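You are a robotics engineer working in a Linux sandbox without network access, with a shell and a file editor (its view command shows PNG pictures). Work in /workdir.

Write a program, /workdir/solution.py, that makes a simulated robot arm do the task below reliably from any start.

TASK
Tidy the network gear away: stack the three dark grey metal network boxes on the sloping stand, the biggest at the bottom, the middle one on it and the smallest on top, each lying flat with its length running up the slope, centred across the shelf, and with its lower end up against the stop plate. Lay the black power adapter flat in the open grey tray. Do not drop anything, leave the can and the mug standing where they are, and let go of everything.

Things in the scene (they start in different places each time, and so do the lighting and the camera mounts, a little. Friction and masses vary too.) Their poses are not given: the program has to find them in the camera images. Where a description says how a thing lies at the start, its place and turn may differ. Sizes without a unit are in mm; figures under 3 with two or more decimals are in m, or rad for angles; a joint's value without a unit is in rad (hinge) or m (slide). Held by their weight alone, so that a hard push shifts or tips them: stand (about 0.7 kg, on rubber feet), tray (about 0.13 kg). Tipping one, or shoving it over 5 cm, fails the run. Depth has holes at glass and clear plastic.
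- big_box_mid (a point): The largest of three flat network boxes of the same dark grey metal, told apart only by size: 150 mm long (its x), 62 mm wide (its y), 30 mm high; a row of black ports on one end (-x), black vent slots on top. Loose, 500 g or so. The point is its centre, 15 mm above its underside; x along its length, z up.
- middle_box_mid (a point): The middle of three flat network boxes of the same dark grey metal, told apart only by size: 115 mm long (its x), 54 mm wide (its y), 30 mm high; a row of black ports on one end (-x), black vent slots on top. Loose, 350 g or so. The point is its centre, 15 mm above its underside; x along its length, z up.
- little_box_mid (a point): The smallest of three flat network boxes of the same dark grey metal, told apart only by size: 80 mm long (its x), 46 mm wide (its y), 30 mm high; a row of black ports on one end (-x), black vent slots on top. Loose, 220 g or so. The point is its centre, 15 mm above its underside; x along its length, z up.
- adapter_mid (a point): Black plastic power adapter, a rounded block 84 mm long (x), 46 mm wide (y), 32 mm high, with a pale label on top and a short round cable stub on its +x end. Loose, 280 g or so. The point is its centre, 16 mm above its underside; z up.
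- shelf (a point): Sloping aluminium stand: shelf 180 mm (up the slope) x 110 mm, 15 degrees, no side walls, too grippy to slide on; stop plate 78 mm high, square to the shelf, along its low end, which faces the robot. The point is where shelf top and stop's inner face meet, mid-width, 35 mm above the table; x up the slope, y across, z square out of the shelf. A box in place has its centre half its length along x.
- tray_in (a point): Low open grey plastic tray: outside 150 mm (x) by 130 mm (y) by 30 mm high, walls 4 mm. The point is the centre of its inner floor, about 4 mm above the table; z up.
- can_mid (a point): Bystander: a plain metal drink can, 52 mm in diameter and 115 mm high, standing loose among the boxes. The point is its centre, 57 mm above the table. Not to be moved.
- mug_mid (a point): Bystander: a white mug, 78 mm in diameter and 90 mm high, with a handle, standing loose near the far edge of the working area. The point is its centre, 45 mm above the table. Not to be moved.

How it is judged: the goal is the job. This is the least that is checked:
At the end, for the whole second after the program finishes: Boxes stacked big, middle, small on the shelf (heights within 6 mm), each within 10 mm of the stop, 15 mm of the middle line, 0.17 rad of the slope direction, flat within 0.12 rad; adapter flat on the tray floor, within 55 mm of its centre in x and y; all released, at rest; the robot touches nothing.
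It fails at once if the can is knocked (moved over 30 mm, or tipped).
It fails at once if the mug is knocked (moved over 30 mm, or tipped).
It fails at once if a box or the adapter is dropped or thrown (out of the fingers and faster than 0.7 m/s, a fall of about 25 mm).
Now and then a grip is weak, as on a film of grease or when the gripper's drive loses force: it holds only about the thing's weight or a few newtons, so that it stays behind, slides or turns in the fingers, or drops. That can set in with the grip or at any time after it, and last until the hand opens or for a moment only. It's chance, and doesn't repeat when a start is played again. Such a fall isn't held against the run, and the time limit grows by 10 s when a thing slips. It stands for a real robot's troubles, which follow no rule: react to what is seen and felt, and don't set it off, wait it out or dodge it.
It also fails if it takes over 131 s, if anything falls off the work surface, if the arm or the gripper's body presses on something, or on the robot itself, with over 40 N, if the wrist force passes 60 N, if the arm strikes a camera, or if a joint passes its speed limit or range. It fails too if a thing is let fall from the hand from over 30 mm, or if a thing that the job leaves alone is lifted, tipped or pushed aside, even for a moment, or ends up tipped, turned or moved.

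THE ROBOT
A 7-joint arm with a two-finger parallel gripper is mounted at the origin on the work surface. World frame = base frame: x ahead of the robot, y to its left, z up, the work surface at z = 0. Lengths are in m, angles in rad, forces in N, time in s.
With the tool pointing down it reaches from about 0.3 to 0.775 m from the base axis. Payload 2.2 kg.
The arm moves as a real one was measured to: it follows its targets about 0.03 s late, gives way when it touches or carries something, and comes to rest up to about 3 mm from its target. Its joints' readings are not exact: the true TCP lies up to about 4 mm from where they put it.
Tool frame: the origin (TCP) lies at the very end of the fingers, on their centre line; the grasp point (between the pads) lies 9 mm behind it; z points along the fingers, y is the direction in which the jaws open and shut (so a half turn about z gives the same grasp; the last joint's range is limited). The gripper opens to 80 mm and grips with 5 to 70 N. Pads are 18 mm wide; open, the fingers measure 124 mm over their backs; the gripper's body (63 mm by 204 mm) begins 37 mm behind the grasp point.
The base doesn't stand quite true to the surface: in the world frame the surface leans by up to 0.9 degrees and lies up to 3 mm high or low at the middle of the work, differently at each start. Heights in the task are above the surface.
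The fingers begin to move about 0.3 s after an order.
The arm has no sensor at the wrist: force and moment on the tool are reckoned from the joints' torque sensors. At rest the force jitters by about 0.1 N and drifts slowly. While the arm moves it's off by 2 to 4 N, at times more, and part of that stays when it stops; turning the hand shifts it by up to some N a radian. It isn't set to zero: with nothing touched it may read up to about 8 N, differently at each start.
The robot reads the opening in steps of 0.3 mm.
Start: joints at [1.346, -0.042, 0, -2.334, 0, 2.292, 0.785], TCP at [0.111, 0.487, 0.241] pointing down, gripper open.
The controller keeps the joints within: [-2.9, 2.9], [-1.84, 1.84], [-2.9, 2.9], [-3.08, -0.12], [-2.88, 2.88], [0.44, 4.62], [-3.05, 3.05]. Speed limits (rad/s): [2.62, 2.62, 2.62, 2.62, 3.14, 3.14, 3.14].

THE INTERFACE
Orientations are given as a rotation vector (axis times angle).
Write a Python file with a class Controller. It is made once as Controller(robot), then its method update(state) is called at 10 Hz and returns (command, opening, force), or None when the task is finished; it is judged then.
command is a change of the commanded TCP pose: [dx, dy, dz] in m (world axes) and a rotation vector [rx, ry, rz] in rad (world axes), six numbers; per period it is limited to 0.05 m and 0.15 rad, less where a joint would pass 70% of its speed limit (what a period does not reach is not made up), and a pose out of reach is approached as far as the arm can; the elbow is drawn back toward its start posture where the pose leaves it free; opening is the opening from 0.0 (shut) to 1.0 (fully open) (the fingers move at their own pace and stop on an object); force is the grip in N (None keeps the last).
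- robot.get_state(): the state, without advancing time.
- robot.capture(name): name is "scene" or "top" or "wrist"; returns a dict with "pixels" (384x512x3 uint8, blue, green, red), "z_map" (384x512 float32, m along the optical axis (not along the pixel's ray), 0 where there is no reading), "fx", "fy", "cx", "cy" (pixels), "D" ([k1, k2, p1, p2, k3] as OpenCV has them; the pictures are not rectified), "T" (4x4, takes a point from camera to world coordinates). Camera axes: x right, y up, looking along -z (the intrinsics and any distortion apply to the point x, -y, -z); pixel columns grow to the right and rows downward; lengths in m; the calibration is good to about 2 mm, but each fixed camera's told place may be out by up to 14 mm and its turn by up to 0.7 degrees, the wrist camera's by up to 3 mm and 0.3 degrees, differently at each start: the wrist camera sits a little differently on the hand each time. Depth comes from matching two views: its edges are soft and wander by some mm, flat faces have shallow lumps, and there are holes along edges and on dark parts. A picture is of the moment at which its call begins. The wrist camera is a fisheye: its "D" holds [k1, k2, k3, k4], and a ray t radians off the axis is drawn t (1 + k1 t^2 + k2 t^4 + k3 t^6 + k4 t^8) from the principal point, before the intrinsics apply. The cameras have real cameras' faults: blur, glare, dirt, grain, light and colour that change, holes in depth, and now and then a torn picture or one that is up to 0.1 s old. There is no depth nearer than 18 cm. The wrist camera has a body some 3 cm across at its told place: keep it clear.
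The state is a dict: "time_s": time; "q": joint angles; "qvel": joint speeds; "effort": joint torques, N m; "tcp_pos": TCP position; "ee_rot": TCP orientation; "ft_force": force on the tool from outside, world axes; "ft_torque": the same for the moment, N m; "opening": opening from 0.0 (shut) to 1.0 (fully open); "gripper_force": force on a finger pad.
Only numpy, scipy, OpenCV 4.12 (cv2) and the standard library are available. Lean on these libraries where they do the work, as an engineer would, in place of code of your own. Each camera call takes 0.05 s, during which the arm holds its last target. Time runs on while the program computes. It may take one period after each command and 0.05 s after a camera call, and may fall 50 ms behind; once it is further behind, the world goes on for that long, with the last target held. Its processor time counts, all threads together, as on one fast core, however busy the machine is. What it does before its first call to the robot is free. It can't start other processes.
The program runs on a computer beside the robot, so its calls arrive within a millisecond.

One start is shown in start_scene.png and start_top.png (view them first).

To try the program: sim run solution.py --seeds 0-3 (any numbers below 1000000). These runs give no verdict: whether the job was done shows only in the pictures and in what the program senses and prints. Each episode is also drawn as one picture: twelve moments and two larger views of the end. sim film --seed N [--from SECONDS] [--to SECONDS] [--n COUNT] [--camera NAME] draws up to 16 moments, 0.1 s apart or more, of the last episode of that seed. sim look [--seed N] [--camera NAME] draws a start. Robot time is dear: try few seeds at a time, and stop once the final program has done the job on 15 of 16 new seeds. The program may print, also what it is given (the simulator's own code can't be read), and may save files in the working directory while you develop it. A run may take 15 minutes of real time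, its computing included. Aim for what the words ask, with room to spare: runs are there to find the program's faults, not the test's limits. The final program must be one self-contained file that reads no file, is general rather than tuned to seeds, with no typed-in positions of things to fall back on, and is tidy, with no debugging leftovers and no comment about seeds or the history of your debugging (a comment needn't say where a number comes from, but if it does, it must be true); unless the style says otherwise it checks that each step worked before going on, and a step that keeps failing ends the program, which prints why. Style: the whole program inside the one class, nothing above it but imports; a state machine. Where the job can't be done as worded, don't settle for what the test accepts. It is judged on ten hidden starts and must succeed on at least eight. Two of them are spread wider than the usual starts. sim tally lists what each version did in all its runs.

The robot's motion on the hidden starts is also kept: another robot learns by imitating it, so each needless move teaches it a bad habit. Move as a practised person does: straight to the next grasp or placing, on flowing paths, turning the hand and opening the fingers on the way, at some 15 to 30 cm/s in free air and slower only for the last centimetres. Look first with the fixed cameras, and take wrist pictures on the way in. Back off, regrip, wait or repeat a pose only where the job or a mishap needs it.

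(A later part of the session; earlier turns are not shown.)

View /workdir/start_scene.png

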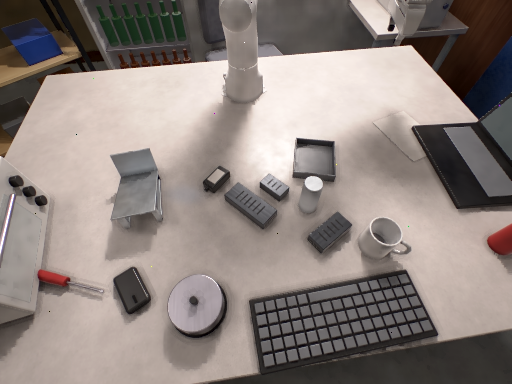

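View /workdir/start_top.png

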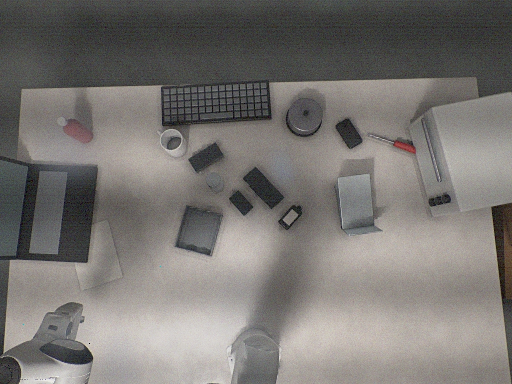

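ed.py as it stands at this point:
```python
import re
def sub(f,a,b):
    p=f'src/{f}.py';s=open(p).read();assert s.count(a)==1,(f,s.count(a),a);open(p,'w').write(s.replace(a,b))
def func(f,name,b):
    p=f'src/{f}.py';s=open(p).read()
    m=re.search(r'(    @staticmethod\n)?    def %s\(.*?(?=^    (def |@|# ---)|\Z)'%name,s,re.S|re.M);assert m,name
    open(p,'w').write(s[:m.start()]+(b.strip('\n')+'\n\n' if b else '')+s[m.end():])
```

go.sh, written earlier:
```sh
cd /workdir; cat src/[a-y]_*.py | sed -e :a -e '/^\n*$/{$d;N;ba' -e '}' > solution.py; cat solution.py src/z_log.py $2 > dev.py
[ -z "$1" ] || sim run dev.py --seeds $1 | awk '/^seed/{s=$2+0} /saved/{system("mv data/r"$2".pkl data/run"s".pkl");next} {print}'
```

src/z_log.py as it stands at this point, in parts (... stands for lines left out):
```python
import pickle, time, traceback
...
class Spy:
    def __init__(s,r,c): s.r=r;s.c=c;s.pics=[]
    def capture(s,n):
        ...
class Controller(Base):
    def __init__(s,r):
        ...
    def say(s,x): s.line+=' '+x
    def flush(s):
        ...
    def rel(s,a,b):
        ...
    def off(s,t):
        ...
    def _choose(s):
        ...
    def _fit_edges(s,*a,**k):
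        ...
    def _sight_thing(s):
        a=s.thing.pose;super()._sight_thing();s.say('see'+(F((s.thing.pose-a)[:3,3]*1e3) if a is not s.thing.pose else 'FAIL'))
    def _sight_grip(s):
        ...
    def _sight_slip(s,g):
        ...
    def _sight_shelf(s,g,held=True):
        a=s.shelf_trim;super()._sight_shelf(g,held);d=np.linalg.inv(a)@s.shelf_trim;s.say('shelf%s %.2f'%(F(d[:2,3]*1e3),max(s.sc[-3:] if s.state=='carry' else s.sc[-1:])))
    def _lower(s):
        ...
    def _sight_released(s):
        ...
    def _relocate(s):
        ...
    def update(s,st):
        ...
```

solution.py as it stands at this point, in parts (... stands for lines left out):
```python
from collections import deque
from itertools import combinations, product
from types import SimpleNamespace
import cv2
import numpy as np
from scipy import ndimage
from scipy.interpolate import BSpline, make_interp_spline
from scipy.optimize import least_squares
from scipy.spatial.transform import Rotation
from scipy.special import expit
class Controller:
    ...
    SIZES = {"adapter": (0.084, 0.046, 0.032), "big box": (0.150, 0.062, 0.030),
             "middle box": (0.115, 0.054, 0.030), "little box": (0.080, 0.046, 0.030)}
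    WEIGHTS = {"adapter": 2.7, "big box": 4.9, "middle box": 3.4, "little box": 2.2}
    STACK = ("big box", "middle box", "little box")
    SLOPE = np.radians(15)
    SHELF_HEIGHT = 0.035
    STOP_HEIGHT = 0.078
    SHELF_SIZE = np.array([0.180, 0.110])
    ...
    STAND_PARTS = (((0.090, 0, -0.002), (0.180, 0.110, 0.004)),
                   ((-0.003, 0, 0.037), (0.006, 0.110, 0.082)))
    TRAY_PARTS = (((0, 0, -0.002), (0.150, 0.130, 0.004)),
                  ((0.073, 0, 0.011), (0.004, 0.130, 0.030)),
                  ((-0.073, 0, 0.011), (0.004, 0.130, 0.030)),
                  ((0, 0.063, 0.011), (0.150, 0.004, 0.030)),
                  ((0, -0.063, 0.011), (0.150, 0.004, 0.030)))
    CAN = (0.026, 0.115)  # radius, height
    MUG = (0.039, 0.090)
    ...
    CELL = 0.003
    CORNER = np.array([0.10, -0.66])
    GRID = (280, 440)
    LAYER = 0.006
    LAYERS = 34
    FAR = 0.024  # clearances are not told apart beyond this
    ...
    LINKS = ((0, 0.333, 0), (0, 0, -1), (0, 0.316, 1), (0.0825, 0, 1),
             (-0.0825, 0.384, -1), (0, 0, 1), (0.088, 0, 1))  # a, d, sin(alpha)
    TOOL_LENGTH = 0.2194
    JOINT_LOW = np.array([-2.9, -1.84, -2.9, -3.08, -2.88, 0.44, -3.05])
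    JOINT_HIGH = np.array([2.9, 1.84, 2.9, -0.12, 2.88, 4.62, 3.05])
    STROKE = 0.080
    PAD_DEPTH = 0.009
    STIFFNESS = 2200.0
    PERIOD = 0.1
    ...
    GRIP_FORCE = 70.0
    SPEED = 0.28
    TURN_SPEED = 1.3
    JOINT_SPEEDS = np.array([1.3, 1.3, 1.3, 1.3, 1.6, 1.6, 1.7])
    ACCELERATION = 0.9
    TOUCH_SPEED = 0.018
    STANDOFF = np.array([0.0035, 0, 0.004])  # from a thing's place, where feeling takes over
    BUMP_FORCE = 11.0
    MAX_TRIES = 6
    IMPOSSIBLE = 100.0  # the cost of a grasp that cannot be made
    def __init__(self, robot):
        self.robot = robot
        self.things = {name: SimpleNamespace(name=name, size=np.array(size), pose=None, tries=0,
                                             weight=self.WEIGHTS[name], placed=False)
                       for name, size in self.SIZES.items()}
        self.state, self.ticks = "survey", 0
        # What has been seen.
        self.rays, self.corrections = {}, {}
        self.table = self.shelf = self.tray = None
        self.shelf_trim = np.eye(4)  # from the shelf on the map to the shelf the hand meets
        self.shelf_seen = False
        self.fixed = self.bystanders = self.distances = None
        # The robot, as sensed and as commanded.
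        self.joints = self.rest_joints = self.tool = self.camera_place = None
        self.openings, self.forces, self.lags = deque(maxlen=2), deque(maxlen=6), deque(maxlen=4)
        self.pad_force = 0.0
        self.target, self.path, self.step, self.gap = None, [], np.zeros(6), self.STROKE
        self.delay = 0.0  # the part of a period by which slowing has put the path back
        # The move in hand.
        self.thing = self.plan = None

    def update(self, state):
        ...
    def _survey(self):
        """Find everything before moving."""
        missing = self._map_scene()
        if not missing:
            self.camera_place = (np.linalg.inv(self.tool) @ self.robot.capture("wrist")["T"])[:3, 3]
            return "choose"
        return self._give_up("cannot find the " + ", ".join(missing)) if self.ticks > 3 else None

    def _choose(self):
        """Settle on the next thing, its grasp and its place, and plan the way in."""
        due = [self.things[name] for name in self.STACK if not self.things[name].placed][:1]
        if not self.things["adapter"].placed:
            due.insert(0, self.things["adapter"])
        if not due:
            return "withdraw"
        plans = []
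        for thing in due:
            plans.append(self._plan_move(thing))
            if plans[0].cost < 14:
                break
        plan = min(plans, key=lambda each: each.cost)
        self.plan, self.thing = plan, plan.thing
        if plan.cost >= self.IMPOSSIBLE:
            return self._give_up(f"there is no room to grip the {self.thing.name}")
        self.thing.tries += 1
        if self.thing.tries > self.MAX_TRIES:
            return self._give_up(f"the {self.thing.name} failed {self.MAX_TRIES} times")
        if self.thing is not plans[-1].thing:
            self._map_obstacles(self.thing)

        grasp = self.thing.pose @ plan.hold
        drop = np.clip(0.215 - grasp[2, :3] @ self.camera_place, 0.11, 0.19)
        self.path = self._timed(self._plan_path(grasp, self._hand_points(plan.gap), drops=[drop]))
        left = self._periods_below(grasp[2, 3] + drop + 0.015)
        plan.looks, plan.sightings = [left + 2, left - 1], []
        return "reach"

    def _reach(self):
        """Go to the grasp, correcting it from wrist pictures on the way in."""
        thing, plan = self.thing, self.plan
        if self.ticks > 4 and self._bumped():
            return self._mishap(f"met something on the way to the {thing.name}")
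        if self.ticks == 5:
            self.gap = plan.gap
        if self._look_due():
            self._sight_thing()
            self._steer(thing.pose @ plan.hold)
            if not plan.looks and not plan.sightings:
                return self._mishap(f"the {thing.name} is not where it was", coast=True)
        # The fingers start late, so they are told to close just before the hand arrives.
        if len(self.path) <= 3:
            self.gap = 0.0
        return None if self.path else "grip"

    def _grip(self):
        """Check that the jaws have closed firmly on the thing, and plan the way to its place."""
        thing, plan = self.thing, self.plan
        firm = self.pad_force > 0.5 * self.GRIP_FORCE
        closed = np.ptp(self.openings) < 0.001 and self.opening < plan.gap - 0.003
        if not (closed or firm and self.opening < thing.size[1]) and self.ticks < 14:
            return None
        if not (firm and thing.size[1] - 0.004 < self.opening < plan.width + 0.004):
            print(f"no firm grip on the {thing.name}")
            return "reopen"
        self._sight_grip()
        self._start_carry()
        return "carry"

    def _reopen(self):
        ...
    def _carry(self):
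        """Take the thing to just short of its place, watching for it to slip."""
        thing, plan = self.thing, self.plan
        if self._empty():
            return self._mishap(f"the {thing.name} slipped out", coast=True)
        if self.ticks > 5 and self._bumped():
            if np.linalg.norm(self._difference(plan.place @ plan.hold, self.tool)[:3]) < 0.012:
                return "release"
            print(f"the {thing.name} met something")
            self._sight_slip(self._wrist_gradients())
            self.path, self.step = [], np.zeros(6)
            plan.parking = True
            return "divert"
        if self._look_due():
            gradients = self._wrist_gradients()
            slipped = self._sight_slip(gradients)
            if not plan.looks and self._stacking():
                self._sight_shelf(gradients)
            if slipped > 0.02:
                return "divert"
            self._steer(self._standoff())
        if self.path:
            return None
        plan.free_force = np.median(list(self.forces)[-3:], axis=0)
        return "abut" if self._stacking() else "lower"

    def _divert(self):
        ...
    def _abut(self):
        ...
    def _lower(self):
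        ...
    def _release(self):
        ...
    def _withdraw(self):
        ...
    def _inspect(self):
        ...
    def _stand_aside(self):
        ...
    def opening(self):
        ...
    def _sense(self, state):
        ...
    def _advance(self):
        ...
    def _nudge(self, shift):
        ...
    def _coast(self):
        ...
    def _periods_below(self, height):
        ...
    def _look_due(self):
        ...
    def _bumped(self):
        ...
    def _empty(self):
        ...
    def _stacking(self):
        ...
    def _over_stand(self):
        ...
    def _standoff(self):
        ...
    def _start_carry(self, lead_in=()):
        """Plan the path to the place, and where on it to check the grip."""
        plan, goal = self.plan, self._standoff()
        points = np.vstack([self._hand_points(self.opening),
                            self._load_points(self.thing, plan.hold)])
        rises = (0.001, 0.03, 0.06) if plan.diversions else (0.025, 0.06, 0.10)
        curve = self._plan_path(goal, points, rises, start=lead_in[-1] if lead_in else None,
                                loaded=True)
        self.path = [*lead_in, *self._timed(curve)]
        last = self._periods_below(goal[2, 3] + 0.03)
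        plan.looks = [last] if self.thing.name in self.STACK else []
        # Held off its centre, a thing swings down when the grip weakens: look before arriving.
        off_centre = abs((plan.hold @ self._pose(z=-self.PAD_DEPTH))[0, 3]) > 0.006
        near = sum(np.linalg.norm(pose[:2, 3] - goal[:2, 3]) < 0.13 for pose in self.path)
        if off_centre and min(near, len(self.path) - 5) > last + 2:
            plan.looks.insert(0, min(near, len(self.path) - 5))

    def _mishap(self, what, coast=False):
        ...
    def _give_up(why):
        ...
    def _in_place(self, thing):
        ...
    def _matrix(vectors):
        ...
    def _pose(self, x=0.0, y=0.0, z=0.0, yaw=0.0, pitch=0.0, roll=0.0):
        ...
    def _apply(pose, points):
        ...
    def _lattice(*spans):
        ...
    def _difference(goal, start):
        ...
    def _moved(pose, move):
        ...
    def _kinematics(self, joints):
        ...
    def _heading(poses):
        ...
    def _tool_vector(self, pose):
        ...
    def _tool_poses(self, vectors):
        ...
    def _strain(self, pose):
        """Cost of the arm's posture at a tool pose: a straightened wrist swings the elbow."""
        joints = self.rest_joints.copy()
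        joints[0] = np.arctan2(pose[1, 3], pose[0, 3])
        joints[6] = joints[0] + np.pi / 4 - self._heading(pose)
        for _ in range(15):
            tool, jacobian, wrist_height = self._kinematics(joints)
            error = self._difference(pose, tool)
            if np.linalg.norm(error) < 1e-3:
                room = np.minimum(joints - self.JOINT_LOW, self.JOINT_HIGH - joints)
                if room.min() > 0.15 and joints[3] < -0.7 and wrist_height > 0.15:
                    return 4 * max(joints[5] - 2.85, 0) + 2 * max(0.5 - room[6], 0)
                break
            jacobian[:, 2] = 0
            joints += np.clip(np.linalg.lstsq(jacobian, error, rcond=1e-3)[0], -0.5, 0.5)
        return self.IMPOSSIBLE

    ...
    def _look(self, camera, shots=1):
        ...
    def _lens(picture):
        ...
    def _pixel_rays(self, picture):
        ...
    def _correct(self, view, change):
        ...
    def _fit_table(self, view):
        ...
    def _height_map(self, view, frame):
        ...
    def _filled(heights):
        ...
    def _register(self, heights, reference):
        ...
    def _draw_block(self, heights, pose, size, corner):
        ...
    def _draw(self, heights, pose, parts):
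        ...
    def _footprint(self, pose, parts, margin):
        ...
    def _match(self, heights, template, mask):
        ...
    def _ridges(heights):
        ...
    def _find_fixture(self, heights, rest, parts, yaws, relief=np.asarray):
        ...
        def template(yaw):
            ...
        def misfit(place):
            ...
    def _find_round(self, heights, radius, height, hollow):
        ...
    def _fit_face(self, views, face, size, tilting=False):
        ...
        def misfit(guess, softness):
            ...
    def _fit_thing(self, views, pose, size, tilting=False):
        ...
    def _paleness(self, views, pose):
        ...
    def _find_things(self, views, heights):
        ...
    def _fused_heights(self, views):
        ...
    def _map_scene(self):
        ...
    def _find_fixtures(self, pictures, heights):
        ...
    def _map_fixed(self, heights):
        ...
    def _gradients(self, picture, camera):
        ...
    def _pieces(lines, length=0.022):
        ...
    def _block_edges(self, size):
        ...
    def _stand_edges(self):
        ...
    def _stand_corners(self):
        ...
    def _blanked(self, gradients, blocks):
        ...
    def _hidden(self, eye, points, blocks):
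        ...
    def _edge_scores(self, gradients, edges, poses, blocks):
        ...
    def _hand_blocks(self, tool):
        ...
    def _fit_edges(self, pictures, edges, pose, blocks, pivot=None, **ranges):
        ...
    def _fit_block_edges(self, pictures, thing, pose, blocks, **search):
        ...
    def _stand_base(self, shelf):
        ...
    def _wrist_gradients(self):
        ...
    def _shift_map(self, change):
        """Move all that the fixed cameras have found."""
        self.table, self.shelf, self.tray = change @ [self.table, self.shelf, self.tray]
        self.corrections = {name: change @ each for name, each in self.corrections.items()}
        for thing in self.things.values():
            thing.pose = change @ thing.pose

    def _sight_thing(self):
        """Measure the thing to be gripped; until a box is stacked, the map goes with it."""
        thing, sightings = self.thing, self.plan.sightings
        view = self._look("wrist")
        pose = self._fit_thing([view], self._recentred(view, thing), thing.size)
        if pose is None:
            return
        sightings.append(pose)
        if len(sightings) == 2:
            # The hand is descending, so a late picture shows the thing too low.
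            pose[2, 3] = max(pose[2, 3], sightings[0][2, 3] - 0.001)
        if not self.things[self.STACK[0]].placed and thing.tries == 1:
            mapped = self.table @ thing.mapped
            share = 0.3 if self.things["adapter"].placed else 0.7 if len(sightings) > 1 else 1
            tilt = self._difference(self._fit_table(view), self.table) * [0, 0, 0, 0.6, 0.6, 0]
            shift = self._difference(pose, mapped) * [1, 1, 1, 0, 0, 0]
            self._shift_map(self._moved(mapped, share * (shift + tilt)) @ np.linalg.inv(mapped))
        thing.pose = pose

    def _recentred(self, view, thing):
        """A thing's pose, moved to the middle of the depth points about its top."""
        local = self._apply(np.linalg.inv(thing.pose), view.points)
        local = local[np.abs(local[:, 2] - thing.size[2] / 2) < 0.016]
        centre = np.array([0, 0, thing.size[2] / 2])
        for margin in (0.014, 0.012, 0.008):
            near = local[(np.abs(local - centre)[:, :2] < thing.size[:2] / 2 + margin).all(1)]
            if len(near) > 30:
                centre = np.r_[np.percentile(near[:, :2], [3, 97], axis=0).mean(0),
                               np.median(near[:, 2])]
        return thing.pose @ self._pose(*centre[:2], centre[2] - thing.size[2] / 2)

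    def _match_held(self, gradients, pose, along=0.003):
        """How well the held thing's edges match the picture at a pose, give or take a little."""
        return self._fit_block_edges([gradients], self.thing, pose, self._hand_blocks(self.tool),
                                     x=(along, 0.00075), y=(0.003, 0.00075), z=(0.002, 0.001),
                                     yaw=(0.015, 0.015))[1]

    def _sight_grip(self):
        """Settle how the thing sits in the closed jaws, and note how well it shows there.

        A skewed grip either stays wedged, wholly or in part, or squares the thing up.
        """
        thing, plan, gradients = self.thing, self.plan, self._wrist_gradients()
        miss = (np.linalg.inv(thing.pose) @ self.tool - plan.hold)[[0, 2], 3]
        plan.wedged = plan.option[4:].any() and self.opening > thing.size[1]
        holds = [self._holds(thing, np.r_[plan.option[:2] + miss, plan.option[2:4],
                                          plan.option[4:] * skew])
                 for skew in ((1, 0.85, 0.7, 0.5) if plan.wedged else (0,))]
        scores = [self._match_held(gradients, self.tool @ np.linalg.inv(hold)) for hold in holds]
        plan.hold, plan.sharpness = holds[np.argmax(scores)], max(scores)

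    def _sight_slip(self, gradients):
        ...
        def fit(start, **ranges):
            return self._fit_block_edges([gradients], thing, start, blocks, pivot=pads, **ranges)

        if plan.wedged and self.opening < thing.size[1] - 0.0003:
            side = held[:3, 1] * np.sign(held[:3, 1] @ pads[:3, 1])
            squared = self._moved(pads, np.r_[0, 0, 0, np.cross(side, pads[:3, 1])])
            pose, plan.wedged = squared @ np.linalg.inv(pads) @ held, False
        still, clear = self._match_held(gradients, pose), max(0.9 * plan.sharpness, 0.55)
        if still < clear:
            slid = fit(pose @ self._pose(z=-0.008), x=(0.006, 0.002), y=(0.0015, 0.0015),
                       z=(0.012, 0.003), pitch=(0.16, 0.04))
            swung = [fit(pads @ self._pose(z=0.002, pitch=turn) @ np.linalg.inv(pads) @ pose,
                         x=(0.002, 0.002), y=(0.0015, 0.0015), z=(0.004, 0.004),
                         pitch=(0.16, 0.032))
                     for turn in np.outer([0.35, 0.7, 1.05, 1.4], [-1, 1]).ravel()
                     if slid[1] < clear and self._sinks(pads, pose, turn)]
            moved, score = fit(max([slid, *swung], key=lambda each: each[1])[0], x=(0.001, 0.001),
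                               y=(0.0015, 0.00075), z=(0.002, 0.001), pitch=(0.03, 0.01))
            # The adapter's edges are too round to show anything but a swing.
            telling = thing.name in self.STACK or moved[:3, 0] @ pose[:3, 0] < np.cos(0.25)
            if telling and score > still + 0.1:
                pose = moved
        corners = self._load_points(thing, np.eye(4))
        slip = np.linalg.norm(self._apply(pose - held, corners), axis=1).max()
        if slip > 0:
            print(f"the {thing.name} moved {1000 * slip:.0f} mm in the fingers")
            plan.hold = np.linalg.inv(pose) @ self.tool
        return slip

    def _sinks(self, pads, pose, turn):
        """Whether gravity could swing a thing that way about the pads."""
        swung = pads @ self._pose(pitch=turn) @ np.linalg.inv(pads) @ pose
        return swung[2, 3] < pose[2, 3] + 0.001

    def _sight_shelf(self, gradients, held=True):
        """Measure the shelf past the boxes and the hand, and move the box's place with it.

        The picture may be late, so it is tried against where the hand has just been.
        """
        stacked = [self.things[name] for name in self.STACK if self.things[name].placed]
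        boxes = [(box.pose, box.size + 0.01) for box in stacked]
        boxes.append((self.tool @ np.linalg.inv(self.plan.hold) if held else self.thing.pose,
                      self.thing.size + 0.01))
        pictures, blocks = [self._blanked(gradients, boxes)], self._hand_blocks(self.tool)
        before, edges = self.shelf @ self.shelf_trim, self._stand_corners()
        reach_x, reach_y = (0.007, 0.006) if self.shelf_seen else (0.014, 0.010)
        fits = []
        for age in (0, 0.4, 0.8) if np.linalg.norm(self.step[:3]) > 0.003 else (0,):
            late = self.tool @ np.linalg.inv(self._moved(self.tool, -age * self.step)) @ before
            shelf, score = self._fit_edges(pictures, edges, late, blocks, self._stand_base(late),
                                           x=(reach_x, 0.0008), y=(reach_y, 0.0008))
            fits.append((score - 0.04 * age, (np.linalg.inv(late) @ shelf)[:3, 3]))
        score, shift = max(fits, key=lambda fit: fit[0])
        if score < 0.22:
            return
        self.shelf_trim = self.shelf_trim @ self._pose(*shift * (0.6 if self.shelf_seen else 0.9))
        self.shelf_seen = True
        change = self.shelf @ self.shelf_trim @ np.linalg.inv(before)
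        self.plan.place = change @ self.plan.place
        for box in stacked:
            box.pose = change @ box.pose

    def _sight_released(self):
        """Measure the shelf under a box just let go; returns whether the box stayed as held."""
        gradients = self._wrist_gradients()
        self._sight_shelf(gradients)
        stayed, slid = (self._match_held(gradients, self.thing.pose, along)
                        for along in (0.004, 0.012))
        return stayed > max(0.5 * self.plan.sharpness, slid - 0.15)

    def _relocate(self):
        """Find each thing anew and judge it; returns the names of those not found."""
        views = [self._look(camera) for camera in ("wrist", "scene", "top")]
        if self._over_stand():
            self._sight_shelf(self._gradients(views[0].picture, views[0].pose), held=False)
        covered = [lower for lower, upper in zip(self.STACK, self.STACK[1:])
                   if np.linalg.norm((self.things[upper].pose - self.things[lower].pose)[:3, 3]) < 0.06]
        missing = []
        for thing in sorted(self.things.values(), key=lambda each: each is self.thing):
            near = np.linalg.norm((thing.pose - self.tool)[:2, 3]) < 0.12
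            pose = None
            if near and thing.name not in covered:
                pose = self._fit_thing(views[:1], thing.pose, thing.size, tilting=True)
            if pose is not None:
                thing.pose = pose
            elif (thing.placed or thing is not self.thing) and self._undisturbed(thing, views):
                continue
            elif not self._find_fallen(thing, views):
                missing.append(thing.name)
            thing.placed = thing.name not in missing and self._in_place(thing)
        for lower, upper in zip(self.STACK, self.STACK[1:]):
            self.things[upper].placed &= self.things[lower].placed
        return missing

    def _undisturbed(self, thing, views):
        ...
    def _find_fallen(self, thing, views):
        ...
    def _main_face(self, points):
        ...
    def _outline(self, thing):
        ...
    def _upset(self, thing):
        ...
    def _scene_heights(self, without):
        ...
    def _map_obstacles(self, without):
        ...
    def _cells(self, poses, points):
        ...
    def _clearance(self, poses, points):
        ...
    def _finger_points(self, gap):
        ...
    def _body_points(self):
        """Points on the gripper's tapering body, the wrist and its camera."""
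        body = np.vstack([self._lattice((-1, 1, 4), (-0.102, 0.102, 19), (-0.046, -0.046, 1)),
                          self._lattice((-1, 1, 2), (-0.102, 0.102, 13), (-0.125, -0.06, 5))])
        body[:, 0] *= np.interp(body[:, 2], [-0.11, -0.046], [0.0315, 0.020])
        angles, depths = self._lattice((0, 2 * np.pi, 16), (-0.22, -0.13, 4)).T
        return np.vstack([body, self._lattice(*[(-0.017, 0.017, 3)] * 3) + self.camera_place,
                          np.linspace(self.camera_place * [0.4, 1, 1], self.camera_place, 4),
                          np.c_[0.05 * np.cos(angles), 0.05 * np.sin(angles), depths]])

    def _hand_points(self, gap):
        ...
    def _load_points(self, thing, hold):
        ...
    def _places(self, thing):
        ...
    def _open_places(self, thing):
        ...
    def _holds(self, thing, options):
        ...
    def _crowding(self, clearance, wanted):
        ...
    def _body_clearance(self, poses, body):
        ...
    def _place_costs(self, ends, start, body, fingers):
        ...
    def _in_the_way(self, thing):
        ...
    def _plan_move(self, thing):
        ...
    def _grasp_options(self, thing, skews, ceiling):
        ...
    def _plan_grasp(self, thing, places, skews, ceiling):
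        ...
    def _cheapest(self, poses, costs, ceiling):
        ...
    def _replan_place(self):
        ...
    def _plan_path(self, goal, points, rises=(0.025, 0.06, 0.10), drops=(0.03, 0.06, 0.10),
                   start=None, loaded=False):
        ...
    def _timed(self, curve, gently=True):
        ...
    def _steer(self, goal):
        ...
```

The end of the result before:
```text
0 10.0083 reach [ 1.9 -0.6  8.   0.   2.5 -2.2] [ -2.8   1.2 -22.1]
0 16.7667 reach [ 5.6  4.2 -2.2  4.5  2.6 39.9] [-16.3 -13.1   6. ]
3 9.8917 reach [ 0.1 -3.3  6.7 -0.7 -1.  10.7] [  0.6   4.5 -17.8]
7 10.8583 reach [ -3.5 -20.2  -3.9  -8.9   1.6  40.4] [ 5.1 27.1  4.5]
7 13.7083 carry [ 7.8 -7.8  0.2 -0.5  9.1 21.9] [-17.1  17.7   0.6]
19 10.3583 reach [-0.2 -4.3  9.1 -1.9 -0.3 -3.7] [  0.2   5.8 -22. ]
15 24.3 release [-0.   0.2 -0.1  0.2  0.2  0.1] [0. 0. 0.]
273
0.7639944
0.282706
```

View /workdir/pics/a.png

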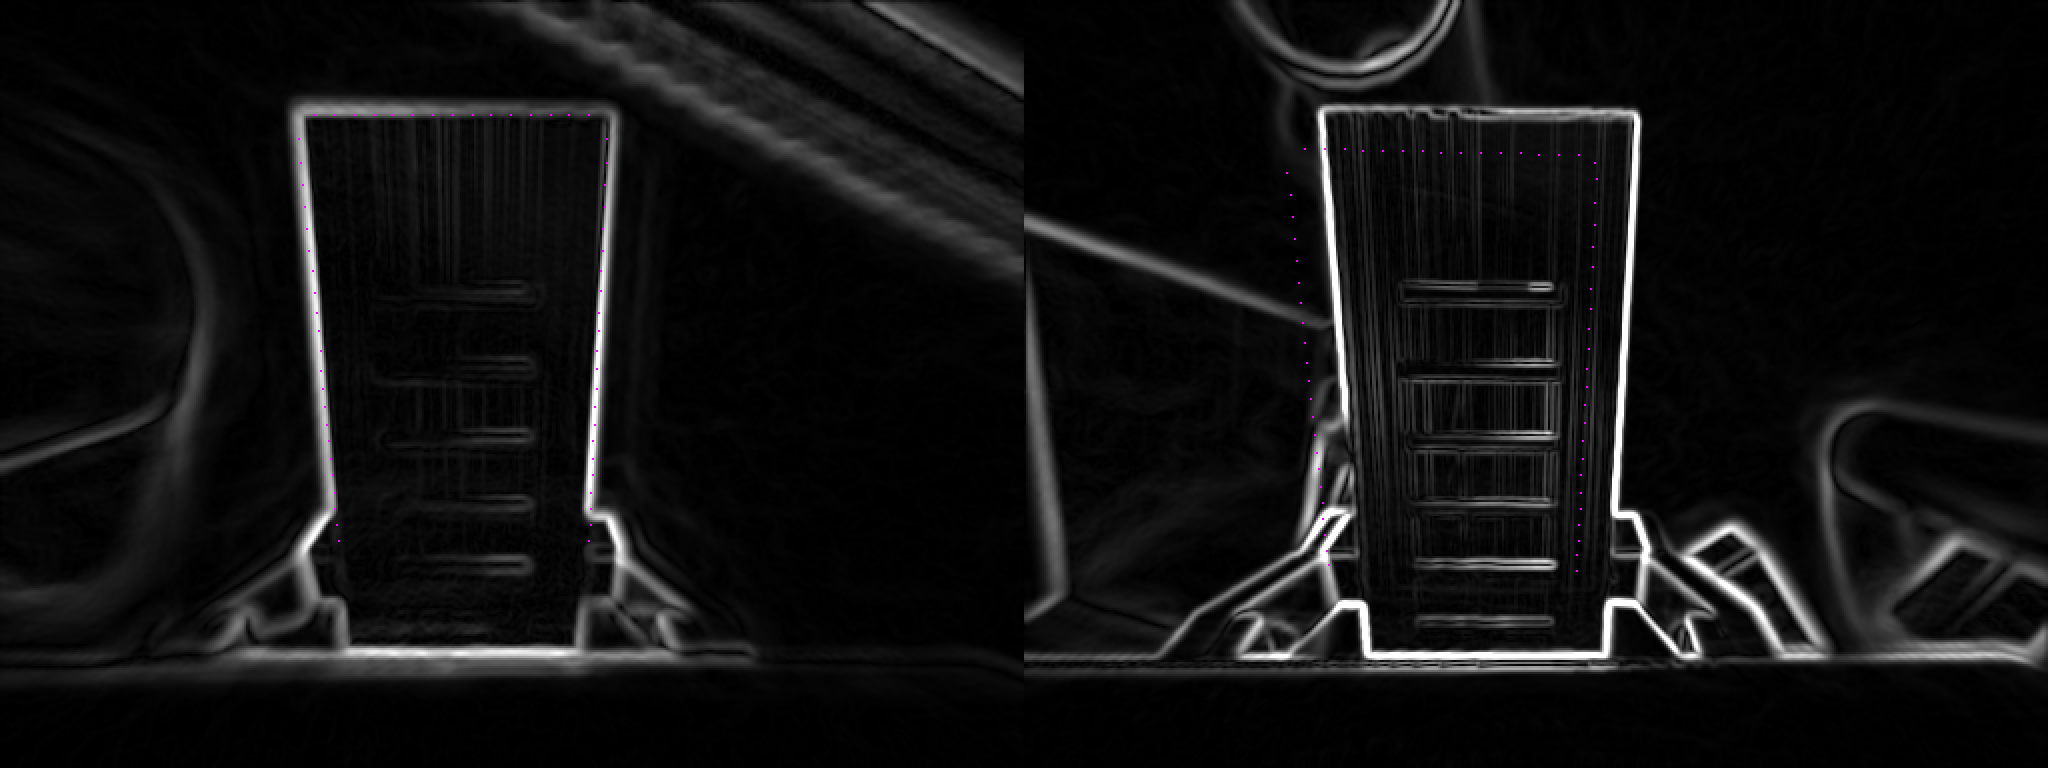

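```bash
cd /workdir; python3 - <<'E'
from ed import *
func('d_see3','_wrist_gradients','''
    def _wrist_gradients(self, picture=None):
        """A wrist picture's gradients, with the tool's pose at the moment it shows."""
        picture = picture or self.robot.capture("wrist")
        gradients = self._gradients(picture, picture["T"])
        gradients.tool = picture["T"] @ np.linalg.inv(self.camera_mount)
        return gradients
''')
sub('b_states','self.camera_place = (np.linalg.inv(self.tool) @ self.robot.capture("wrist")["T"])[:3, 3]','self.camera_mount = np.linalg.inv(self.tool) @ self.robot.capture("wrist")["T"]')
sub('b_states','self.camera_place = None','self.camera_mount = None')
sub('b_states','self.camera_place, 0.11','self.camera_mount[:3, 3], 0.11')
sub('e_plan','''        return np.vstack([body, self._lattice(*[(-0.017, 0.017, 3)] * 3) + self.camera_place,
                          np.linspace(self.camera_place * [0.4, 1, 1], self.camera_place, 4),''','''        camera = self.camera_mount[:3, 3]
        return np.vstack([body, self._lattice(*[(-0.021, 0.021, 4)] * 3) + camera,
                          np.linspace(camera * [0.4, 1, 1], camera, 4),''')
sub('d_see3','''        self.corrections = {name''','''        self.plan.place = change @ self.plan.place
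        self.corrections = {name''')
func('d_see3','_sight_thing','''
    def _sight_thing(self):
        """Measure the thing to be gripped; returns whether it was seen.

        Until the wrist camera has seen the shelf itself, the whole map is drawn along.
        """
        thing, view = self.thing, self._look("wrist")
        pose = self._fit_thing([view], self._recentred(view, thing), thing.size)
        if pose is None:
            return False
        if not self.shelf_seen and thing.tries == 1:
            mapped = self.table @ thing.mapped
            share = 1 / sum(each.tries > 0 for each in self.things.values())
            tilt = self._difference(self._fit_table(view), self.table) * [0, 0, 0, 0.7, 0.7, 0]
            shift = self._difference(pose, mapped) * [1, 1, 1, 0, 0, 0]
            self._shift_map(self._moved(mapped, share * (shift + tilt)) @ np.linalg.inv(mapped))
        thing.pose = pose
        return True
''')
sub('b_states','plan.looks, plan.sightings = [left + 2, left - 1], []','plan.looks = [left + 1, left, left - 1]')
sub('b_states','''            self._sight_thing()
            self._steer(thing.pose @ plan.hold)
            if not plan.looks and not plan.sightings:
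''','''            if self._sight_thing():
                plan.looks = []
                self._steer(thing.pose @ plan.hold)
            elif not plan.looks:
''')
func('d_see3','_match_held','''
    def _sight_blocks(self, tool):
        """What can hide a held thing from the wrist camera: the hand and the stop plate."""
        centre, size = self.STAND_PARTS[1]
        stop = self.shelf @ self.shelf_trim @ self._pose(*centre)
        return [*self._hand_blocks(tool), (stop, np.add(size, [-0.002, 0.004, 0.008]))]

    def _match_held(self, gradients, pose, along=0.003):
        """How well the held thing's edges match the picture at a pose, give or take a little."""
        return self._fit_block_edges(
            [gradients], self.thing, pose, self._sight_blocks(gradients.tool), x=(along, 0.00075),
            y=(0.003, 0.00075), z=(0.002, 0.001), yaw=(0.015, 0.015))[1]
''')
sub('d_see3','''        thing, plan = self.thing, self.plan
        blocks, pads = self._hand_blocks(self.tool), self.tool @ self._pose(z=-self.PAD_DEPTH)
        held = pose = self.tool @ np''','''        thing, plan, tool = self.thing, self.plan, gradients.tool
        blocks, pads = self._sight_blocks(tool), tool @ self._pose(z=-self.PAD_DEPTH)
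        held = pose = tool @ np''')
sub('d_see3','plan.hold = np.linalg.inv(pose) @ self.tool','plan.hold = np.linalg.inv(pose) @ tool')
func('d_see3','_sight_shelf','''
    def _shelf_in_sight(self, tool):
        """Whether two of the stand's corners show past the held box with the tool there."""
        camera = tool @ self.camera_mount
        points = self._apply(self.shelf @ self.shelf_trim, self._stand_corners().reshape(-1, 3))
        box = (tool @ np.linalg.inv(self.plan.hold), self.thing.size + 0.016)
        x, y, z = self._apply(np.linalg.inv(camera), points).T
        shown = ~self._hidden(camera[:3, 3], points, [*self._hand_blocks(tool), box])
        return np.mean(shown & (np.abs(x) < -1.2 * z) & (np.abs(y) < -0.9 * z)) > 0.4

    def _sight_shelf(self, gradients, held=True):
        """Measure the shelf past the boxes and the hand, and move the box's place with it."""
        stacked = [self.things[name] for name in self.STACK if self.things[name].placed]
        boxes = [(box.pose, box.size + 0.01) for box in stacked]
        boxes.append((gradients.tool @ np.linalg.inv(self.plan.hold) if held else self.thing.pose,
                      self.thing.size + 0.01))
        before = self.shelf @ self.shelf_trim
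        along, across, trust = (0.007, 0.007, 0.6) if self.shelf_seen else (0.014, 0.012, 0.9)
        shelf, score = self._fit_edges(
            [self._blanked(gradients, boxes)], self._stand_corners(), before,
            self._hand_blocks(gradients.tool), self._stand_base(before),
            x=(along, 0.0008), y=(across, 0.0008), z=(0.002, 0.002))
        if score < 0.22:
            return
        shelf[2, 3] = before[2, 3]
        change = self._pose(*trust * (shelf - before)[:3, 3])
        self.shelf_trim, self.shelf_seen = np.linalg.inv(self.shelf) @ change @ before, True
        self.plan.place = change @ self.plan.place
        for box in stacked:
            box.pose = change @ box.pose
''')
sub('d_see3','self._gradients(views[0].picture, views[0].pose), held','self._wrist_gradients(views[0].picture), held')
sub('d_see3','return stayed > max(0.5 * self.plan.sharpness, slid - 0.15)','return slid == 0 or stayed > max(0.4 * self.plan.sharpness, slid - 0.2)')
sub('d_see3','''"""Measure the shelf under a box just let go; returns whether the box stayed as held."""''','''"""Measure the shelf under a box just let go; False if the box is seen to have moved."""''')
sub('b_states','''        plan.looks = [last] if self.thing.name in self.STACK else []
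''','''        if self._stacking() and not self.shelf_seen:
            last = next((left for left in range(max(last, 1), min(len(self.path) - 4, last + 15))
                         if self._shelf_in_sight(self.path[-left - 1])), last)
        plan.looks = [last] if self.thing.name in self.STACK else []
''')
sub('c_geom','''        for _ in range(15):
''','''        winding = abs(joints[6])
        for _ in range(15):
''')
sub('c_geom','''                if room.min() > 0.15 and joints[3] < -0.7 and wrist_height > 0.15:
                    return 4 * max(joints[5] - 2.85, 0) + 2 * max(0.5 - room[6], 0)''','''                winding = max(winding, abs(joints[6]))
                if room.min() > 0.15 and winding < 2.65 and joints[3] < -0.7 and wrist_height > 0.15:
                    return 4 * max(joints[5] - 2.85, 0) + 6 * max(winding - 2.1, 0)''')
sub('z_log',"a=s.thing.pose;super()._sight_thing();","a=s.thing.pose;r=super()._sight_thing();")
sub('z_log',"else 'FAIL'))","else 'FAIL'));return r")
sub('z_log',"max(s.sc[-3:] if s.state=='carry' else s.sc[-1:])","s.sc[-1]")
E
sed -i "s/ {print}'/ !\/drawn| run\$\/{sub(\/peaks.*limit.: \/,\"\");print}'/" go.sh; bash go.sh 7; bash go.sh 20-31
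```

```text
seed 7: ran (35.78 s, 0.93 s of it while the program computed)
  {'wrist_N': 9.2, 'joint_speed': 0.69}
  printed:
     0.0 ada c0.5 [0, 0, 0, 0, 0, 0] see[-0.9 6.0 -1.5] o45.5 grip 0.56 touch[-0.5 1.3 2.3]
     8.9 big c5.4 [-18, 0, 0, -20, 0, 0] see[1.4 -2.3 0.2] o61.2 grip 0.79 hold 0.86/0.86 hold 0.88/0.88 shelf[-4.0 -2.9] 0.60 touch[0.6 -0.6 -0.7] shelf[0.0 0.0] 0.00 REL[0.3 -0.1 -0.0 0.0 -0.0 -0.1] 0.68/0.68
     17.1 mid c7.7 [9, 6, 180, 0, 25, 0] see[1.5 -2.4 -0.1] o65.1 grip 0.75 hold 0.82/0.82 hold 0.79/0.79 shelf[-1.3 -0.9] 0.47 touch[0.9 -0.8 -0.7] shelf[0.0 -0.9] 0.38 REL[-0.4 -1.4 -0.4 0.0 0.1 -0.1] 0.60/0.60
     25.7 lit c6.1 [-19, 0, 0, -20, 0, 0] see[-0.1 -3.4 -0.3] o45.5 grip 0.85 hold 0.88/0.88 hold 0.85/0.85 shelf[-2.3 0.5] 0.40 touch[5.1 -0.0 -0.5] shelf[1.3 0.9] 0.56 REL[-0.5 0.9 -0.6 -0.0 0.1 0.1] 0.76/0.76
    34.3 inspect [] [1, 1, 1, 1] little box [0.4 1.3 1.2 -0.1 -0.1 -0.7] [80. 46. 30.]
     shelf[0.9 0.5] 0.47
    q3 0.5 q4 -2.83 q6 3.0 q7 1.78
seed 20: ran (34.12 s, 0.67 s of it while the program computed)
  {'wrist_N': 8.55, 'joint_speed': 0.51}
  printed:
     0.0 ada c0.8 [0, 0, 180, 0, 0, 0] see[-0.3 12.2 -4.4] o45.5 grip 0.53 touch[-0.8 -0.3 -0.1]
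     8.0 big c0.9 [0, 0, 0, 0, 0, 0] see[0.1 1.4 1.4] o61.2 grip 0.63 hold 0.75/0.75 shelf[-0.0 -4.3] 0.27 touch[0.6 1.7 3.3] shelf[0.0 -0.0] 0.32 REL[0.7 1.1 0.2 0.0 -0.1 0.0] 0.68/0.68
    the middle box slipped out
     14.2 mid c1.1 [0, 0, 0, 10, 0, 0] see[-0.4 -0.6 0.1] o53.2 grip 0.64
    18.6 inspect [] [1, 1, 0, 0] middle box [7.6 181.2 -86.1 5.9 14.3 43.1] [115.  54.  30.]
     18.6 mid c0.8 [0, 0, 0, 10, 0, 0] see[-0.2 0.1 -0.1] o53.2 grip 0.64 hold 0.70/0.70 shelf[0.9 -0.0] 0.33 touch[1.9 2.1 -1.8] shelf[-0.4 -0.5] 0.37 REL[1.0 1.9 -0.8 0.1 -0.1 -0.0] 0.71/0.71
     24.3 lit c0.7 [0, 0, 180, 0, 0, 0] see[-1.9 0.8 0.9] o45.5 grip 0.65 hold 0.70/0.70 shelf[0.0 0.0] 0.21 touch[-1.4 1.4 -0.2] shelf[-0.5 -0.5] 0.45 REL[1.0 -2.1 -1.0 -0.0 0.0 -0.0] 0.69/0.69
    32.7 inspect [] [1, 1, 1, 1] little box [-1.9 -2.3 -0.1 -0.4 0.3 0.0] [80. 46. 30.]
     shelf[0.5 1.4] 0.61
    q3 0.4 q4 -2.64 q6 2.9 q7 1.57
seed 21: ran (34.44 s, 0.64 s of it while the program computed)
  {'wrist_N': 7.83, 'joint_speed': 0.52}
  printed:
     0.0 ada c0.3 [0, 0, 0, 0, 0, 0] see[-7.3 2.9 -9.5] o45.5 grip 0.59 touch[-0.7 1.4 3.7]
     8.4 big c1.0 [0, 0, 180, 0, 0, 0] see[2.4 -3.1 0.2] o61.2 grip 0.67 hold 0.80/0.80 shelf[-2.1 -3.6] 0.49 touch[-0.4 -0.7 -0.8] shelf[-0.5 -0.5] 0.59 REL[0.8 -0.2 -1.0 0.1 -0.0 -0.1] 0.68/0.69
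     15.7 mid c0.6 [0, 0, 0, 0, 0, 0] see[1.3 -0.7 1.6] o53.2 grip 0.70 hold 0.69/0.69 shelf[-0.9 0.0] 0.58 touch[2.9 -0.8 -0.5] shelf[0.0 0.0] 0.56 REL[1.0 0.1 -0.5 -0.1 -0.1 -0.1] 0.76/0.76
     24.0 lit c1.1 [0, 0, 180, 0, 0, 0] see[1.6 -3.8 1.3] o45.5 grip 0.65 hold 0.76/0.76 shelf[-0.9 0.0] 0.51 touch[0.9 -0.6 -0.4] shelf[0.5 -0.5] 0.52 REL[0.2 -0.5 -0.8 0.1 0.1 -0.1] 0.71/0.71
    33.0 inspect [] [1, 1, 1, 1] little box [-2.9 -1.0 0.3 -0.1 -0.5 0.3] [80. 46. 30.]
     shelf[-2.2 0.5] 0.54
    q3 0.6 q4 -2.65 q6 2.9 q7 1.86
seed 22: ran (34.83 s, 0.72 s of it while the program computed)
  {'wrist_N': 8.47, 'joint_speed': 0.53}
  printed:
     0.0 ada c0.6 [0, 0, 0, 0, 0, 0] see[5.6 6.1 -5.7] o45.5 grip 0.65 touch[-0.6 -0.3 -1.9]
     9.6 big c9.0 [-45, 0, 180, 30, 0, 0] see[1.3 -1.0 2.2] o61.2 grip 0.43 hold 0.70/0.70 hold 0.73/0.73 shelf[3.4 -3.6] 0.56 touch[0.4 1.3 2.4] shelf[0.9 -0.0] 0.68 REL[1.0 -1.3 -0.5 -0.1 0.1 -0.0] 0.55/0.55
     16.7 mid c1.6 [0, 0, 0, 10, 0, 0] see[-3.2 -3.4 -1.3] o53.2 grip 0.69 hold 0.68/0.68 shelf[0.5 -0.9] 0.43 touch[1.6 1.6 0.1] shelf[-2.3 -0.5] 0.48 REL[2.5 1.7 -1.6 0.0 -0.1 -0.0] 0.68/0.68
    the little box moved 8 mm in the fingers
     24.6 lit c3.6 [-9, 0, 0, -10, 0, 0] see[-1.0 -0.8 -1.0] o45.5 grip 0.73 hold 0.79/0.79 hold 0.55/0.65 SLIP@30.7[-1.8 -0.8 5.5 0.0 3.4 -0.0] shelf[1.8 -0.5] 0.40 touch[0.9 -0.1 6.5] shelf[-0.9 0.9] 0.42 REL[0.1 -0.2 -1.0 -0.1 -0.0 -0.1] 0.61/0.62
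    33.4 inspect [] [1, 1, 1, 1] little box [1.1 1.2 -7.3 0.3 -0.1 0.5] [80. 46. 30.]
     shelf[0.9 -0.5] 0.43
    q3 0.4 q4 -2.80 q6 3.0 q7 1.56
seed 23: ran (32.02 s, 0.42 s of it while the program computed)
  {'wrist_N': 8.48, 'joint_speed': 0.48}
  printed:
     0.0 ada c0.9 [0, 0, 0, 0, 0, 0] see[3.5 6.4 -0.0] o45.5 grip 0.69 touch[-0.6 1.0 1.3]
     7.8 big c1.4 [0, 0, 0, -10, 0, 0] see[-2.8 1.7 1.0] o61.2 grip 0.67 hold 0.87/0.87 shelf[-2.7 -3.6] 0.33 touch[-0.0 -0.4 -0.1] shelf[-0.4 1.4] 0.41 REL[-0.1 1.2 -0.3 0.0 -0.0 -0.1] 0.74/0.80
     15.1 mid c1.4 [0, 0, 0, 0, 0, 0] see[-2.3 -2.2 1.0] o53.2 grip 0.55 hold 0.80/0.80 shelf[0.0 0.9] 0.29 touch[-0.7 0.0 -0.8] shelf[0.0 2.8] 0.48 REL[0.7 2.7 -1.3 0.0 -0.1 -0.1] 0.00/0.00
     23.6 lit c0.4 [0, 0, 0, 0, 0, 0] see[-2.3 -2.3 -0.2] o45.5 grip 0.62 hold 0.79/0.79 shelf[-2.3 -0.9] 0.28 touch[1.4 -0.0 -0.6] shelf[-0.0 -1.9] 0.49 REL[-0.5 -1.8 -1.7 0.1 -0.1 -0.1] 0.70/0.77
    30.6 inspect [] [1, 1, 1, 1] little box [-0.4 -2.3 0.5 -0.5 -0.0 0.4] [80. 46. 30.]
     shelf[0.0 0.9] 0.42
    q3 0.6 q4 -2.70 q6 2.9 q7 2.01
seed 24: ran (31.51 s, 0.66 s of it while the program computed)
  {'wrist_N': 8.14, 'joint_speed': 0.56}
  printed:
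     0.0 ada c2.5 [-30, 0, 0, 0, 0, 0] see[7.0 -5.5 3.1] o45.5 grip 0.64 hold 0.71/0.71 touch[-0.8 -0.6 -1.5]
     8.7 big c1.0 [0, 0, 180, 0, 0, 0] see[2.4 -4.3 1.8] o61.2 grip 0.63 hold 0.80/0.80 shelf[5.4 -6.5] 0.32 touch[-1.6 0.1 4.5] shelf[-0.9 2.3] 0.33 REL[1.1 1.2 -2.3 -0.0 -0.1 -0.1] 0.68/0.68
     15.3 mid c0.2 [0, 0, 0, 0, 0, 0] see[-2.2 4.9 0.6] o53.2 grip 0.68 hold 0.73/0.73 shelf[-0.5 2.3] 0.39 touch[-0.4 2.1 0.2] shelf[-0.5 0.4] 0.40 REL[0.3 0.9 0.2 0.0 -0.0 -0.0] 0.71/0.71
     22.8 lit c0.7 [0, 0, 0, 10, 0, 0] see[-3.0 4.7 1.2] o45.5 grip 0.62 hold 0.74/0.74 shelf[0.4 0.9] 0.33 touch[0.8 1.8 -0.5] shelf[0.0 0.0] 0.00 REL[-1.0 1.7 -2.0 0.1 -0.1 -0.0] 0.75/0.76
    30.0 inspect [] [1, 1, 1, 1] little box [1.5 4.8 -0.7 0.0 -0.2 -0.1] [80. 46. 30.]
     shelf[-0.9 1.8] 0.46
    q3 0.3 q4 -2.57 q6 2.8 q7 1.65
seed 25: ran (33.33 s, 0.63 s of it while the program computed)
  {'wrist_N': 9.25, 'joint_speed': 0.54}
  printed:
     0.0 ada c0.6 [0, 0, 0, 0, 0, 0] see[4.4 7.2 9.7] o45.5 grip 0.47 touch[-0.6 -0.2 0.6]
     8.2 big c1.5 [0, 0, 0, 0, 0, 0] see[-1.1 -1.2 2.2] o61.2 grip 0.57 hold 0.81/0.81 shelf[5.4 1.4] 0.53 touch[-0.7 1.5 2.5] shelf[-2.3 0.9] 0.43 REL[1.2 0.0 -1.3 0.1 -0.0 -0.0] 0.59/0.60
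     15.5 mid c1.4 [0, 0, 0, 0, 0, 0] see[0.5 1.8 1.3] o53.2 grip 0.63 hold 0.72/0.72 shelf[-0.9 0.9] 0.49 touch[2.0 1.8 -0.5] shelf[-0.5 0.0] 0.34 REL[0.8 1.1 -0.6 0.1 -0.0 -0.0] 0.69/0.69
     22.3 lit c3.0 [0, 0, 0, -20, 0, 0] see[-2.4 2.1 0.5] o45.5 grip 0.62 hold 0.75/0.75 shelf[-1.3 0.9] 0.40 touch[2.6 1.5 -0.8] shelf[0.9 0.5] 0.47 REL[-0.8 0.2 -1.7 -0.2 -0.0 -0.0] 0.71/0.70
    31.9 inspect [] [1, 1, 1, 1] little box [1.2 4.4 -0.1 0.4 -0.7 0.5] [80. 46. 30.]
     shelf[-1.4 0.0] 0.54
    q3 0.6 q4 -2.63 q6 3.0 q7 1.41
seed 26: ran (34.23 s, 0.53 s of it while the program computed)
  {'wrist_N': 9.82, 'joint_speed': 0.52}
  printed:
     0.0 ada c1.7 [20, 0, 0, 0, 0, 0] see[5.2 -3.2 11.5] o45.5 grip 0.37 hold 0.52/0.58 touch[-0.3 1.0 1.5]
     8.5 big c1.0 [0, 0, 0, 0, 0, 0] see[-3.1 -1.5 1.4] o61.2 grip 0.65 hold 0.76/0.76 shelf[0.0 0.0] 0.16 touch[-2.9 -0.5 -1.0] shelf[-5.4 -1.4] 0.33 REL[4.0 1.6 -0.9 -0.0 -0.0 -0.0] 0.61/0.62
     16.1 mid c2.5 [18, 0, 0, 20, 0, 0] see[1.3 1.9 0.5] o53.2 grip 0.34 hold 0.64/0.64 hold 0.60/0.60 shelf[-0.9 0.9] 0.41 touch[1.0 -0.7 -0.7] shelf[-0.5 0.5] 0.25 REL[0.2 -0.4 -0.6 -0.0 -0.1 -0.1] 0.51/0.52
     23.9 lit c1.4 [0, 0, 0, 0, 0, 0] see[1.4 -1.2 1.0] o45.5 grip 0.52 hold 0.67/0.67 shelf[0.0 0.0] 0.20 touch[3.3 -0.1 5.3] shelf[-0.9 -2.3] 0.39 REL[2.2 2.4 -0.8 -0.0 0.0 0.0] 0.67/0.66
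    32.8 inspect [] [1, 1, 1, 1] little box [2.0 3.3 -6.2 -0.1 0.3 -0.3] [80. 46. 30.]
     shelf[-0.9 1.4] 0.38
    q3 0.6 q4 -2.62 q6 2.9 q7 1.54
seed 27: ran (31.82 s, 0.82 s of it while the program computed)
  {'wrist_N': 7.55, 'joint_speed': 0.51}
  printed:
     0.0 ada c0.7 [0, 0, 0, -10, 0, 0] see[-8.0 3.9 2.2] o45.5 grip 0.47 touch[-1.0 -0.3 -0.4]
     8.4 big c1.5 [-9, 0, 0, 0, 0, 0] see[-1.0 -2.6 -0.2] o61.2 grip 0.73 hold 0.78/0.78 hold 0.71/0.71 shelf[-5.4 -5.0] 0.33 touch[-0.7 1.9 1.5] shelf[-1.4 1.9] 0.59 REL[0.3 -0.6 -1.4 0.1 -0.1 -0.0] 0.66/0.65
     14.9 mid c1.8 [-18, 0, 0, 0, 0, 0] see[-0.7 -2.0 -0.2] o53.2 grip 0.68 hold 0.79/0.79 hold 0.75/0.75 shelf[-0.5 0.5] 0.68 touch[1.0 2.0 -0.2] shelf[0.0 0.0] 0.00 REL[-0.5 1.3 -1.6 0.1 -0.1 -0.0] 0.70/0.71
    the little box moved 22 mm in the fingers
     22.4 lit c5.0 [-9, 0, 180, 0, 25, 0] see[1.3 -2.0 1.0] o55.9 grip 0.68 hold 0.82/0.82 SLIP@26.3[-0.7 3.3 -0.0 0.0 0.0 24.2] hold 0.74/0.74 hold 0.70/0.70 shelf[-0.5 0.5] 0.60 touch[3.5 1.9 -0.5] shelf[0.4 0.5] 0.53 REL[0.3 -0.7 -1.4 -0.0 0.1 -0.1] 0.72/0.71
    30.3 inspect [] [1, 1, 1, 1] little box [-2.8 -1.3 0.4 -0.0 0.4 0.9] [80. 46. 30.]
     shelf[0.4 -0.0] 0.60
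    q3 0.8 q4 -2.74 q6 2.9 q7 1.85
seed 28: ran (31.39 s, 0.64 s of it while the program computed)
  {'wrist_N': 8.3, 'joint_speed': 0.54}
  printed:
     0.0 ada c10.7 [-20, 0, 180, 10, 25, 0] see[2.8 -7.8 -0.7] o52.9 grip 0.39 hold 0.45/0.48 touch[-0.8 -0.2 -2.9]
     10.1 big c1.8 [0, 0, 180, 0, 0, 0] see[2.3 -3.1 -0.3] o61.2 grip 0.56 hold 0.72/0.72 shelf[1.3 -2.9] 0.35 touch[0.5 1.5 1.7] shelf[0.4 -0.0] 0.32 REL[0.2 -1.4 -0.1 0.0 -0.0 -0.1] 0.63/0.61
     16.6 mid c0.7 [0, 0, 180, 10, 0, 0] see[1.5 -2.0 0.6] o53.2 grip 0.67 hold 0.66/0.66 shelf[-0.0 0.5] 0.36 touch[1.5 1.5 0.6] shelf[0.0 0.0] 0.00 REL[-0.4 -1.4 -1.2 0.1 0.1 -0.1] 0.62/0.61
     22.5 lit c0.5 [0, 0, 180, 0, 0, 0] see[-0.7 -1.0 0.5] o45.5 grip 0.68 hold 0.63/0.63 shelf[-0.4 0.0] 0.23 touch[1.9 1.5 -0.2] shelf[0.9 -0.0] 0.28 REL[0.5 -1.4 -0.8 -0.0 0.1 -0.2] 0.57/0.57
    29.9 inspect [] [1, 1, 1, 1] little box [-3.0 -3.7 -0.2 -0.4 0.3 0.3] [80. 46. 30.]
     shelf[-0.5 1.4] 0.39
    q3 0.5 q4 -2.55 q6 3.0 q7 2.05
seed 29: ran (33.39 s, 0.74 s of it while the program computed)
  {'wrist_N': 9.19, 'joint_speed': 0.58}
  printed:
     0.0 ada c1.4 [-10, 0, 0, -10, 0, 0] see[-9.0 8.1 5.9] o45.5 grip 0.66 hold 0.73/0.73 touch[-0.6 -0.5 -1.0]
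     9.5 big c1.2 [0, 0, 0, 0, 0, 0] see[-0.0 -0.9 0.6] o61.2 grip 0.67 hold 0.76/0.76 shelf[4.7 -3.6] 0.46 touch[2.5 2.2 2.2] shelf[0.4 -0.5] 0.38 REL[2.4 2.7 0.1 0.1 -0.2 0.3] 0.74/0.73
     16.3 mid c1.1 [0, 0, 0, 0, 0, 0] see[-0.1 0.1 -0.3] o53.2 grip 0.69 hold 0.67/0.67 shelf[0.0 0.5] 0.33 touch[1.4 0.6 0.5] shelf[-0.0 0.0] 0.44 REL[0.8 0.5 -1.0 0.1 -0.0 0.0] 0.72/0.72
     24.6 lit c1.2 [0, 0, 180, 0, 0, 0] see[0.9 0.1 1.7] o45.5 grip 0.65 hold 0.77/0.77 shelf[0.0 0.0] 0.30 touch[-0.6 0.5 -0.2] shelf[0.0 0.0] 0.44 REL[0.8 -0.8 -0.8 -0.0 -0.0 -0.1] 0.70/0.69
    31.9 inspect [] [1, 1, 1, 1] little box [-1.4 -0.6 0.0 -0.2 0.4 0.9] [80. 46. 30.]
     shelf[0.5 1.9] 0.32
    q3 0.7 q4 -2.67 q6 2.9 q7 1.84
seed 30: ran (32.54 s, 0.89 s of it while the program computed)
  {'wrist_N': 8.54, 'joint_speed': 0.58}
  printed:
     0.0 ada c0.3 [0, 0, 0, 0, 0, 0] see[1.7 4.3 5.2] o45.5 grip 0.61 touch[-0.6 -0.5 -1.6]
     9.1 big c4.4 [-9, 0, 180, 20, 0, 0] see[1.1 1.6 4.1] o61.2 grip 0.64 hold 0.75/0.75 hold 0.70/0.70 shelf[4.0 -0.7] 0.46 touch[0.7 1.5 2.6] shelf[0.4 -0.5] 0.44 REL[1.1 -1.8 -0.8 0.0 0.1 -0.1] 0.63/0.64
     16.3 mid c2.1 [0, 0, 0, 10, 0, 0] see[-2.3 -3.8 -1.9] o53.2 grip 0.67 hold 0.68/0.68 shelf[0.0 -0.0] 0.38 touch[3.0 1.6 0.7] shelf[0.4 -0.0] 0.54 REL[0.2 1.4 -1.2 0.1 -0.1 -0.0] 0.75/0.75
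     24.3 lit c3.3 [0, 6, 180, 0, 0, 0] see[0.1 -2.0 0.7] o45.2 grip 0.65 hold 0.69/0.69 shelf[-0.0 0.5] 0.41 touch[-0.7 1.9 -1.0] shelf[-0.5 -0.0] 0.47 REL[0.6 -1.5 -0.5 -0.1 0.1 -0.1] 0.73/0.72
    31.1 inspect [] [1, 1, 1, 1] little box [-1.4 -2.3 0.2 -0.5 0.2 -0.3] [80. 46. 30.]
     shelf[0.4 1.9] 0.48
    q3 0.4 q4 -2.71 q6 2.9 q7 0.89
seed 31: ran (32.27 s, 0.62 s of it while the program computed)
  {'wrist_N': 8.36, 'joint_speed': 0.34}
  printed:
     0.0 ada c1.1 [0, 0, 180, 0, 0, 0] see[-6.3 2.4 -5.5] o45.5 grip 0.49 touch[-0.9 0.0 -0.6]
     9.0 big c0.1 [0, 0, 0, 0, 0, 0] see[-2.2 1.1 0.2] o61.2 grip 0.55 hold 0.73/0.73 shelf[2.7 -4.3] 0.23 touch[-0.6 1.7 2.0] shelf[-0.0 0.0] 0.38 REL[-1.1 1.3 -0.3 0.0 -0.0 0.0] 0.57/0.57
     16.5 mid c0.3 [0, 0, 0, 0, 0, 0] see[2.8 -1.4 1.1] o53.2 grip 0.58 hold 0.67/0.67 shelf[-0.4 0.0] 0.36 touch[1.3 2.5 0.2] shelf[0.4 -0.0] 0.40 REL[-0.0 1.4 0.3 0.0 -0.1 -0.0] 0.62/0.62
     22.1 lit c3.5 [28, 0, 0, 10, 0, 0] see[1.7 3.5 0.3] o45.2 grip 0.53 hold 0.87/0.87 hold 0.77/0.77 shelf[0.0 -0.5] 0.38 touch[2.0 1.8 -0.3] shelf[0.0 0.0] 0.32 REL[0.5 1.5 -1.0 0.1 -0.1 -0.0] 0.71/0.71
    30.8 inspect [] [1, 1, 1, 1] little box [0.7 0.3 -0.3 -0.4 -0.3 -0.8] [80. 46. 30.]
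     shelf[0.5 1.4] 0.67
    q3 0.5 q4 -2.65 q6 2.8 q7 1.11
```

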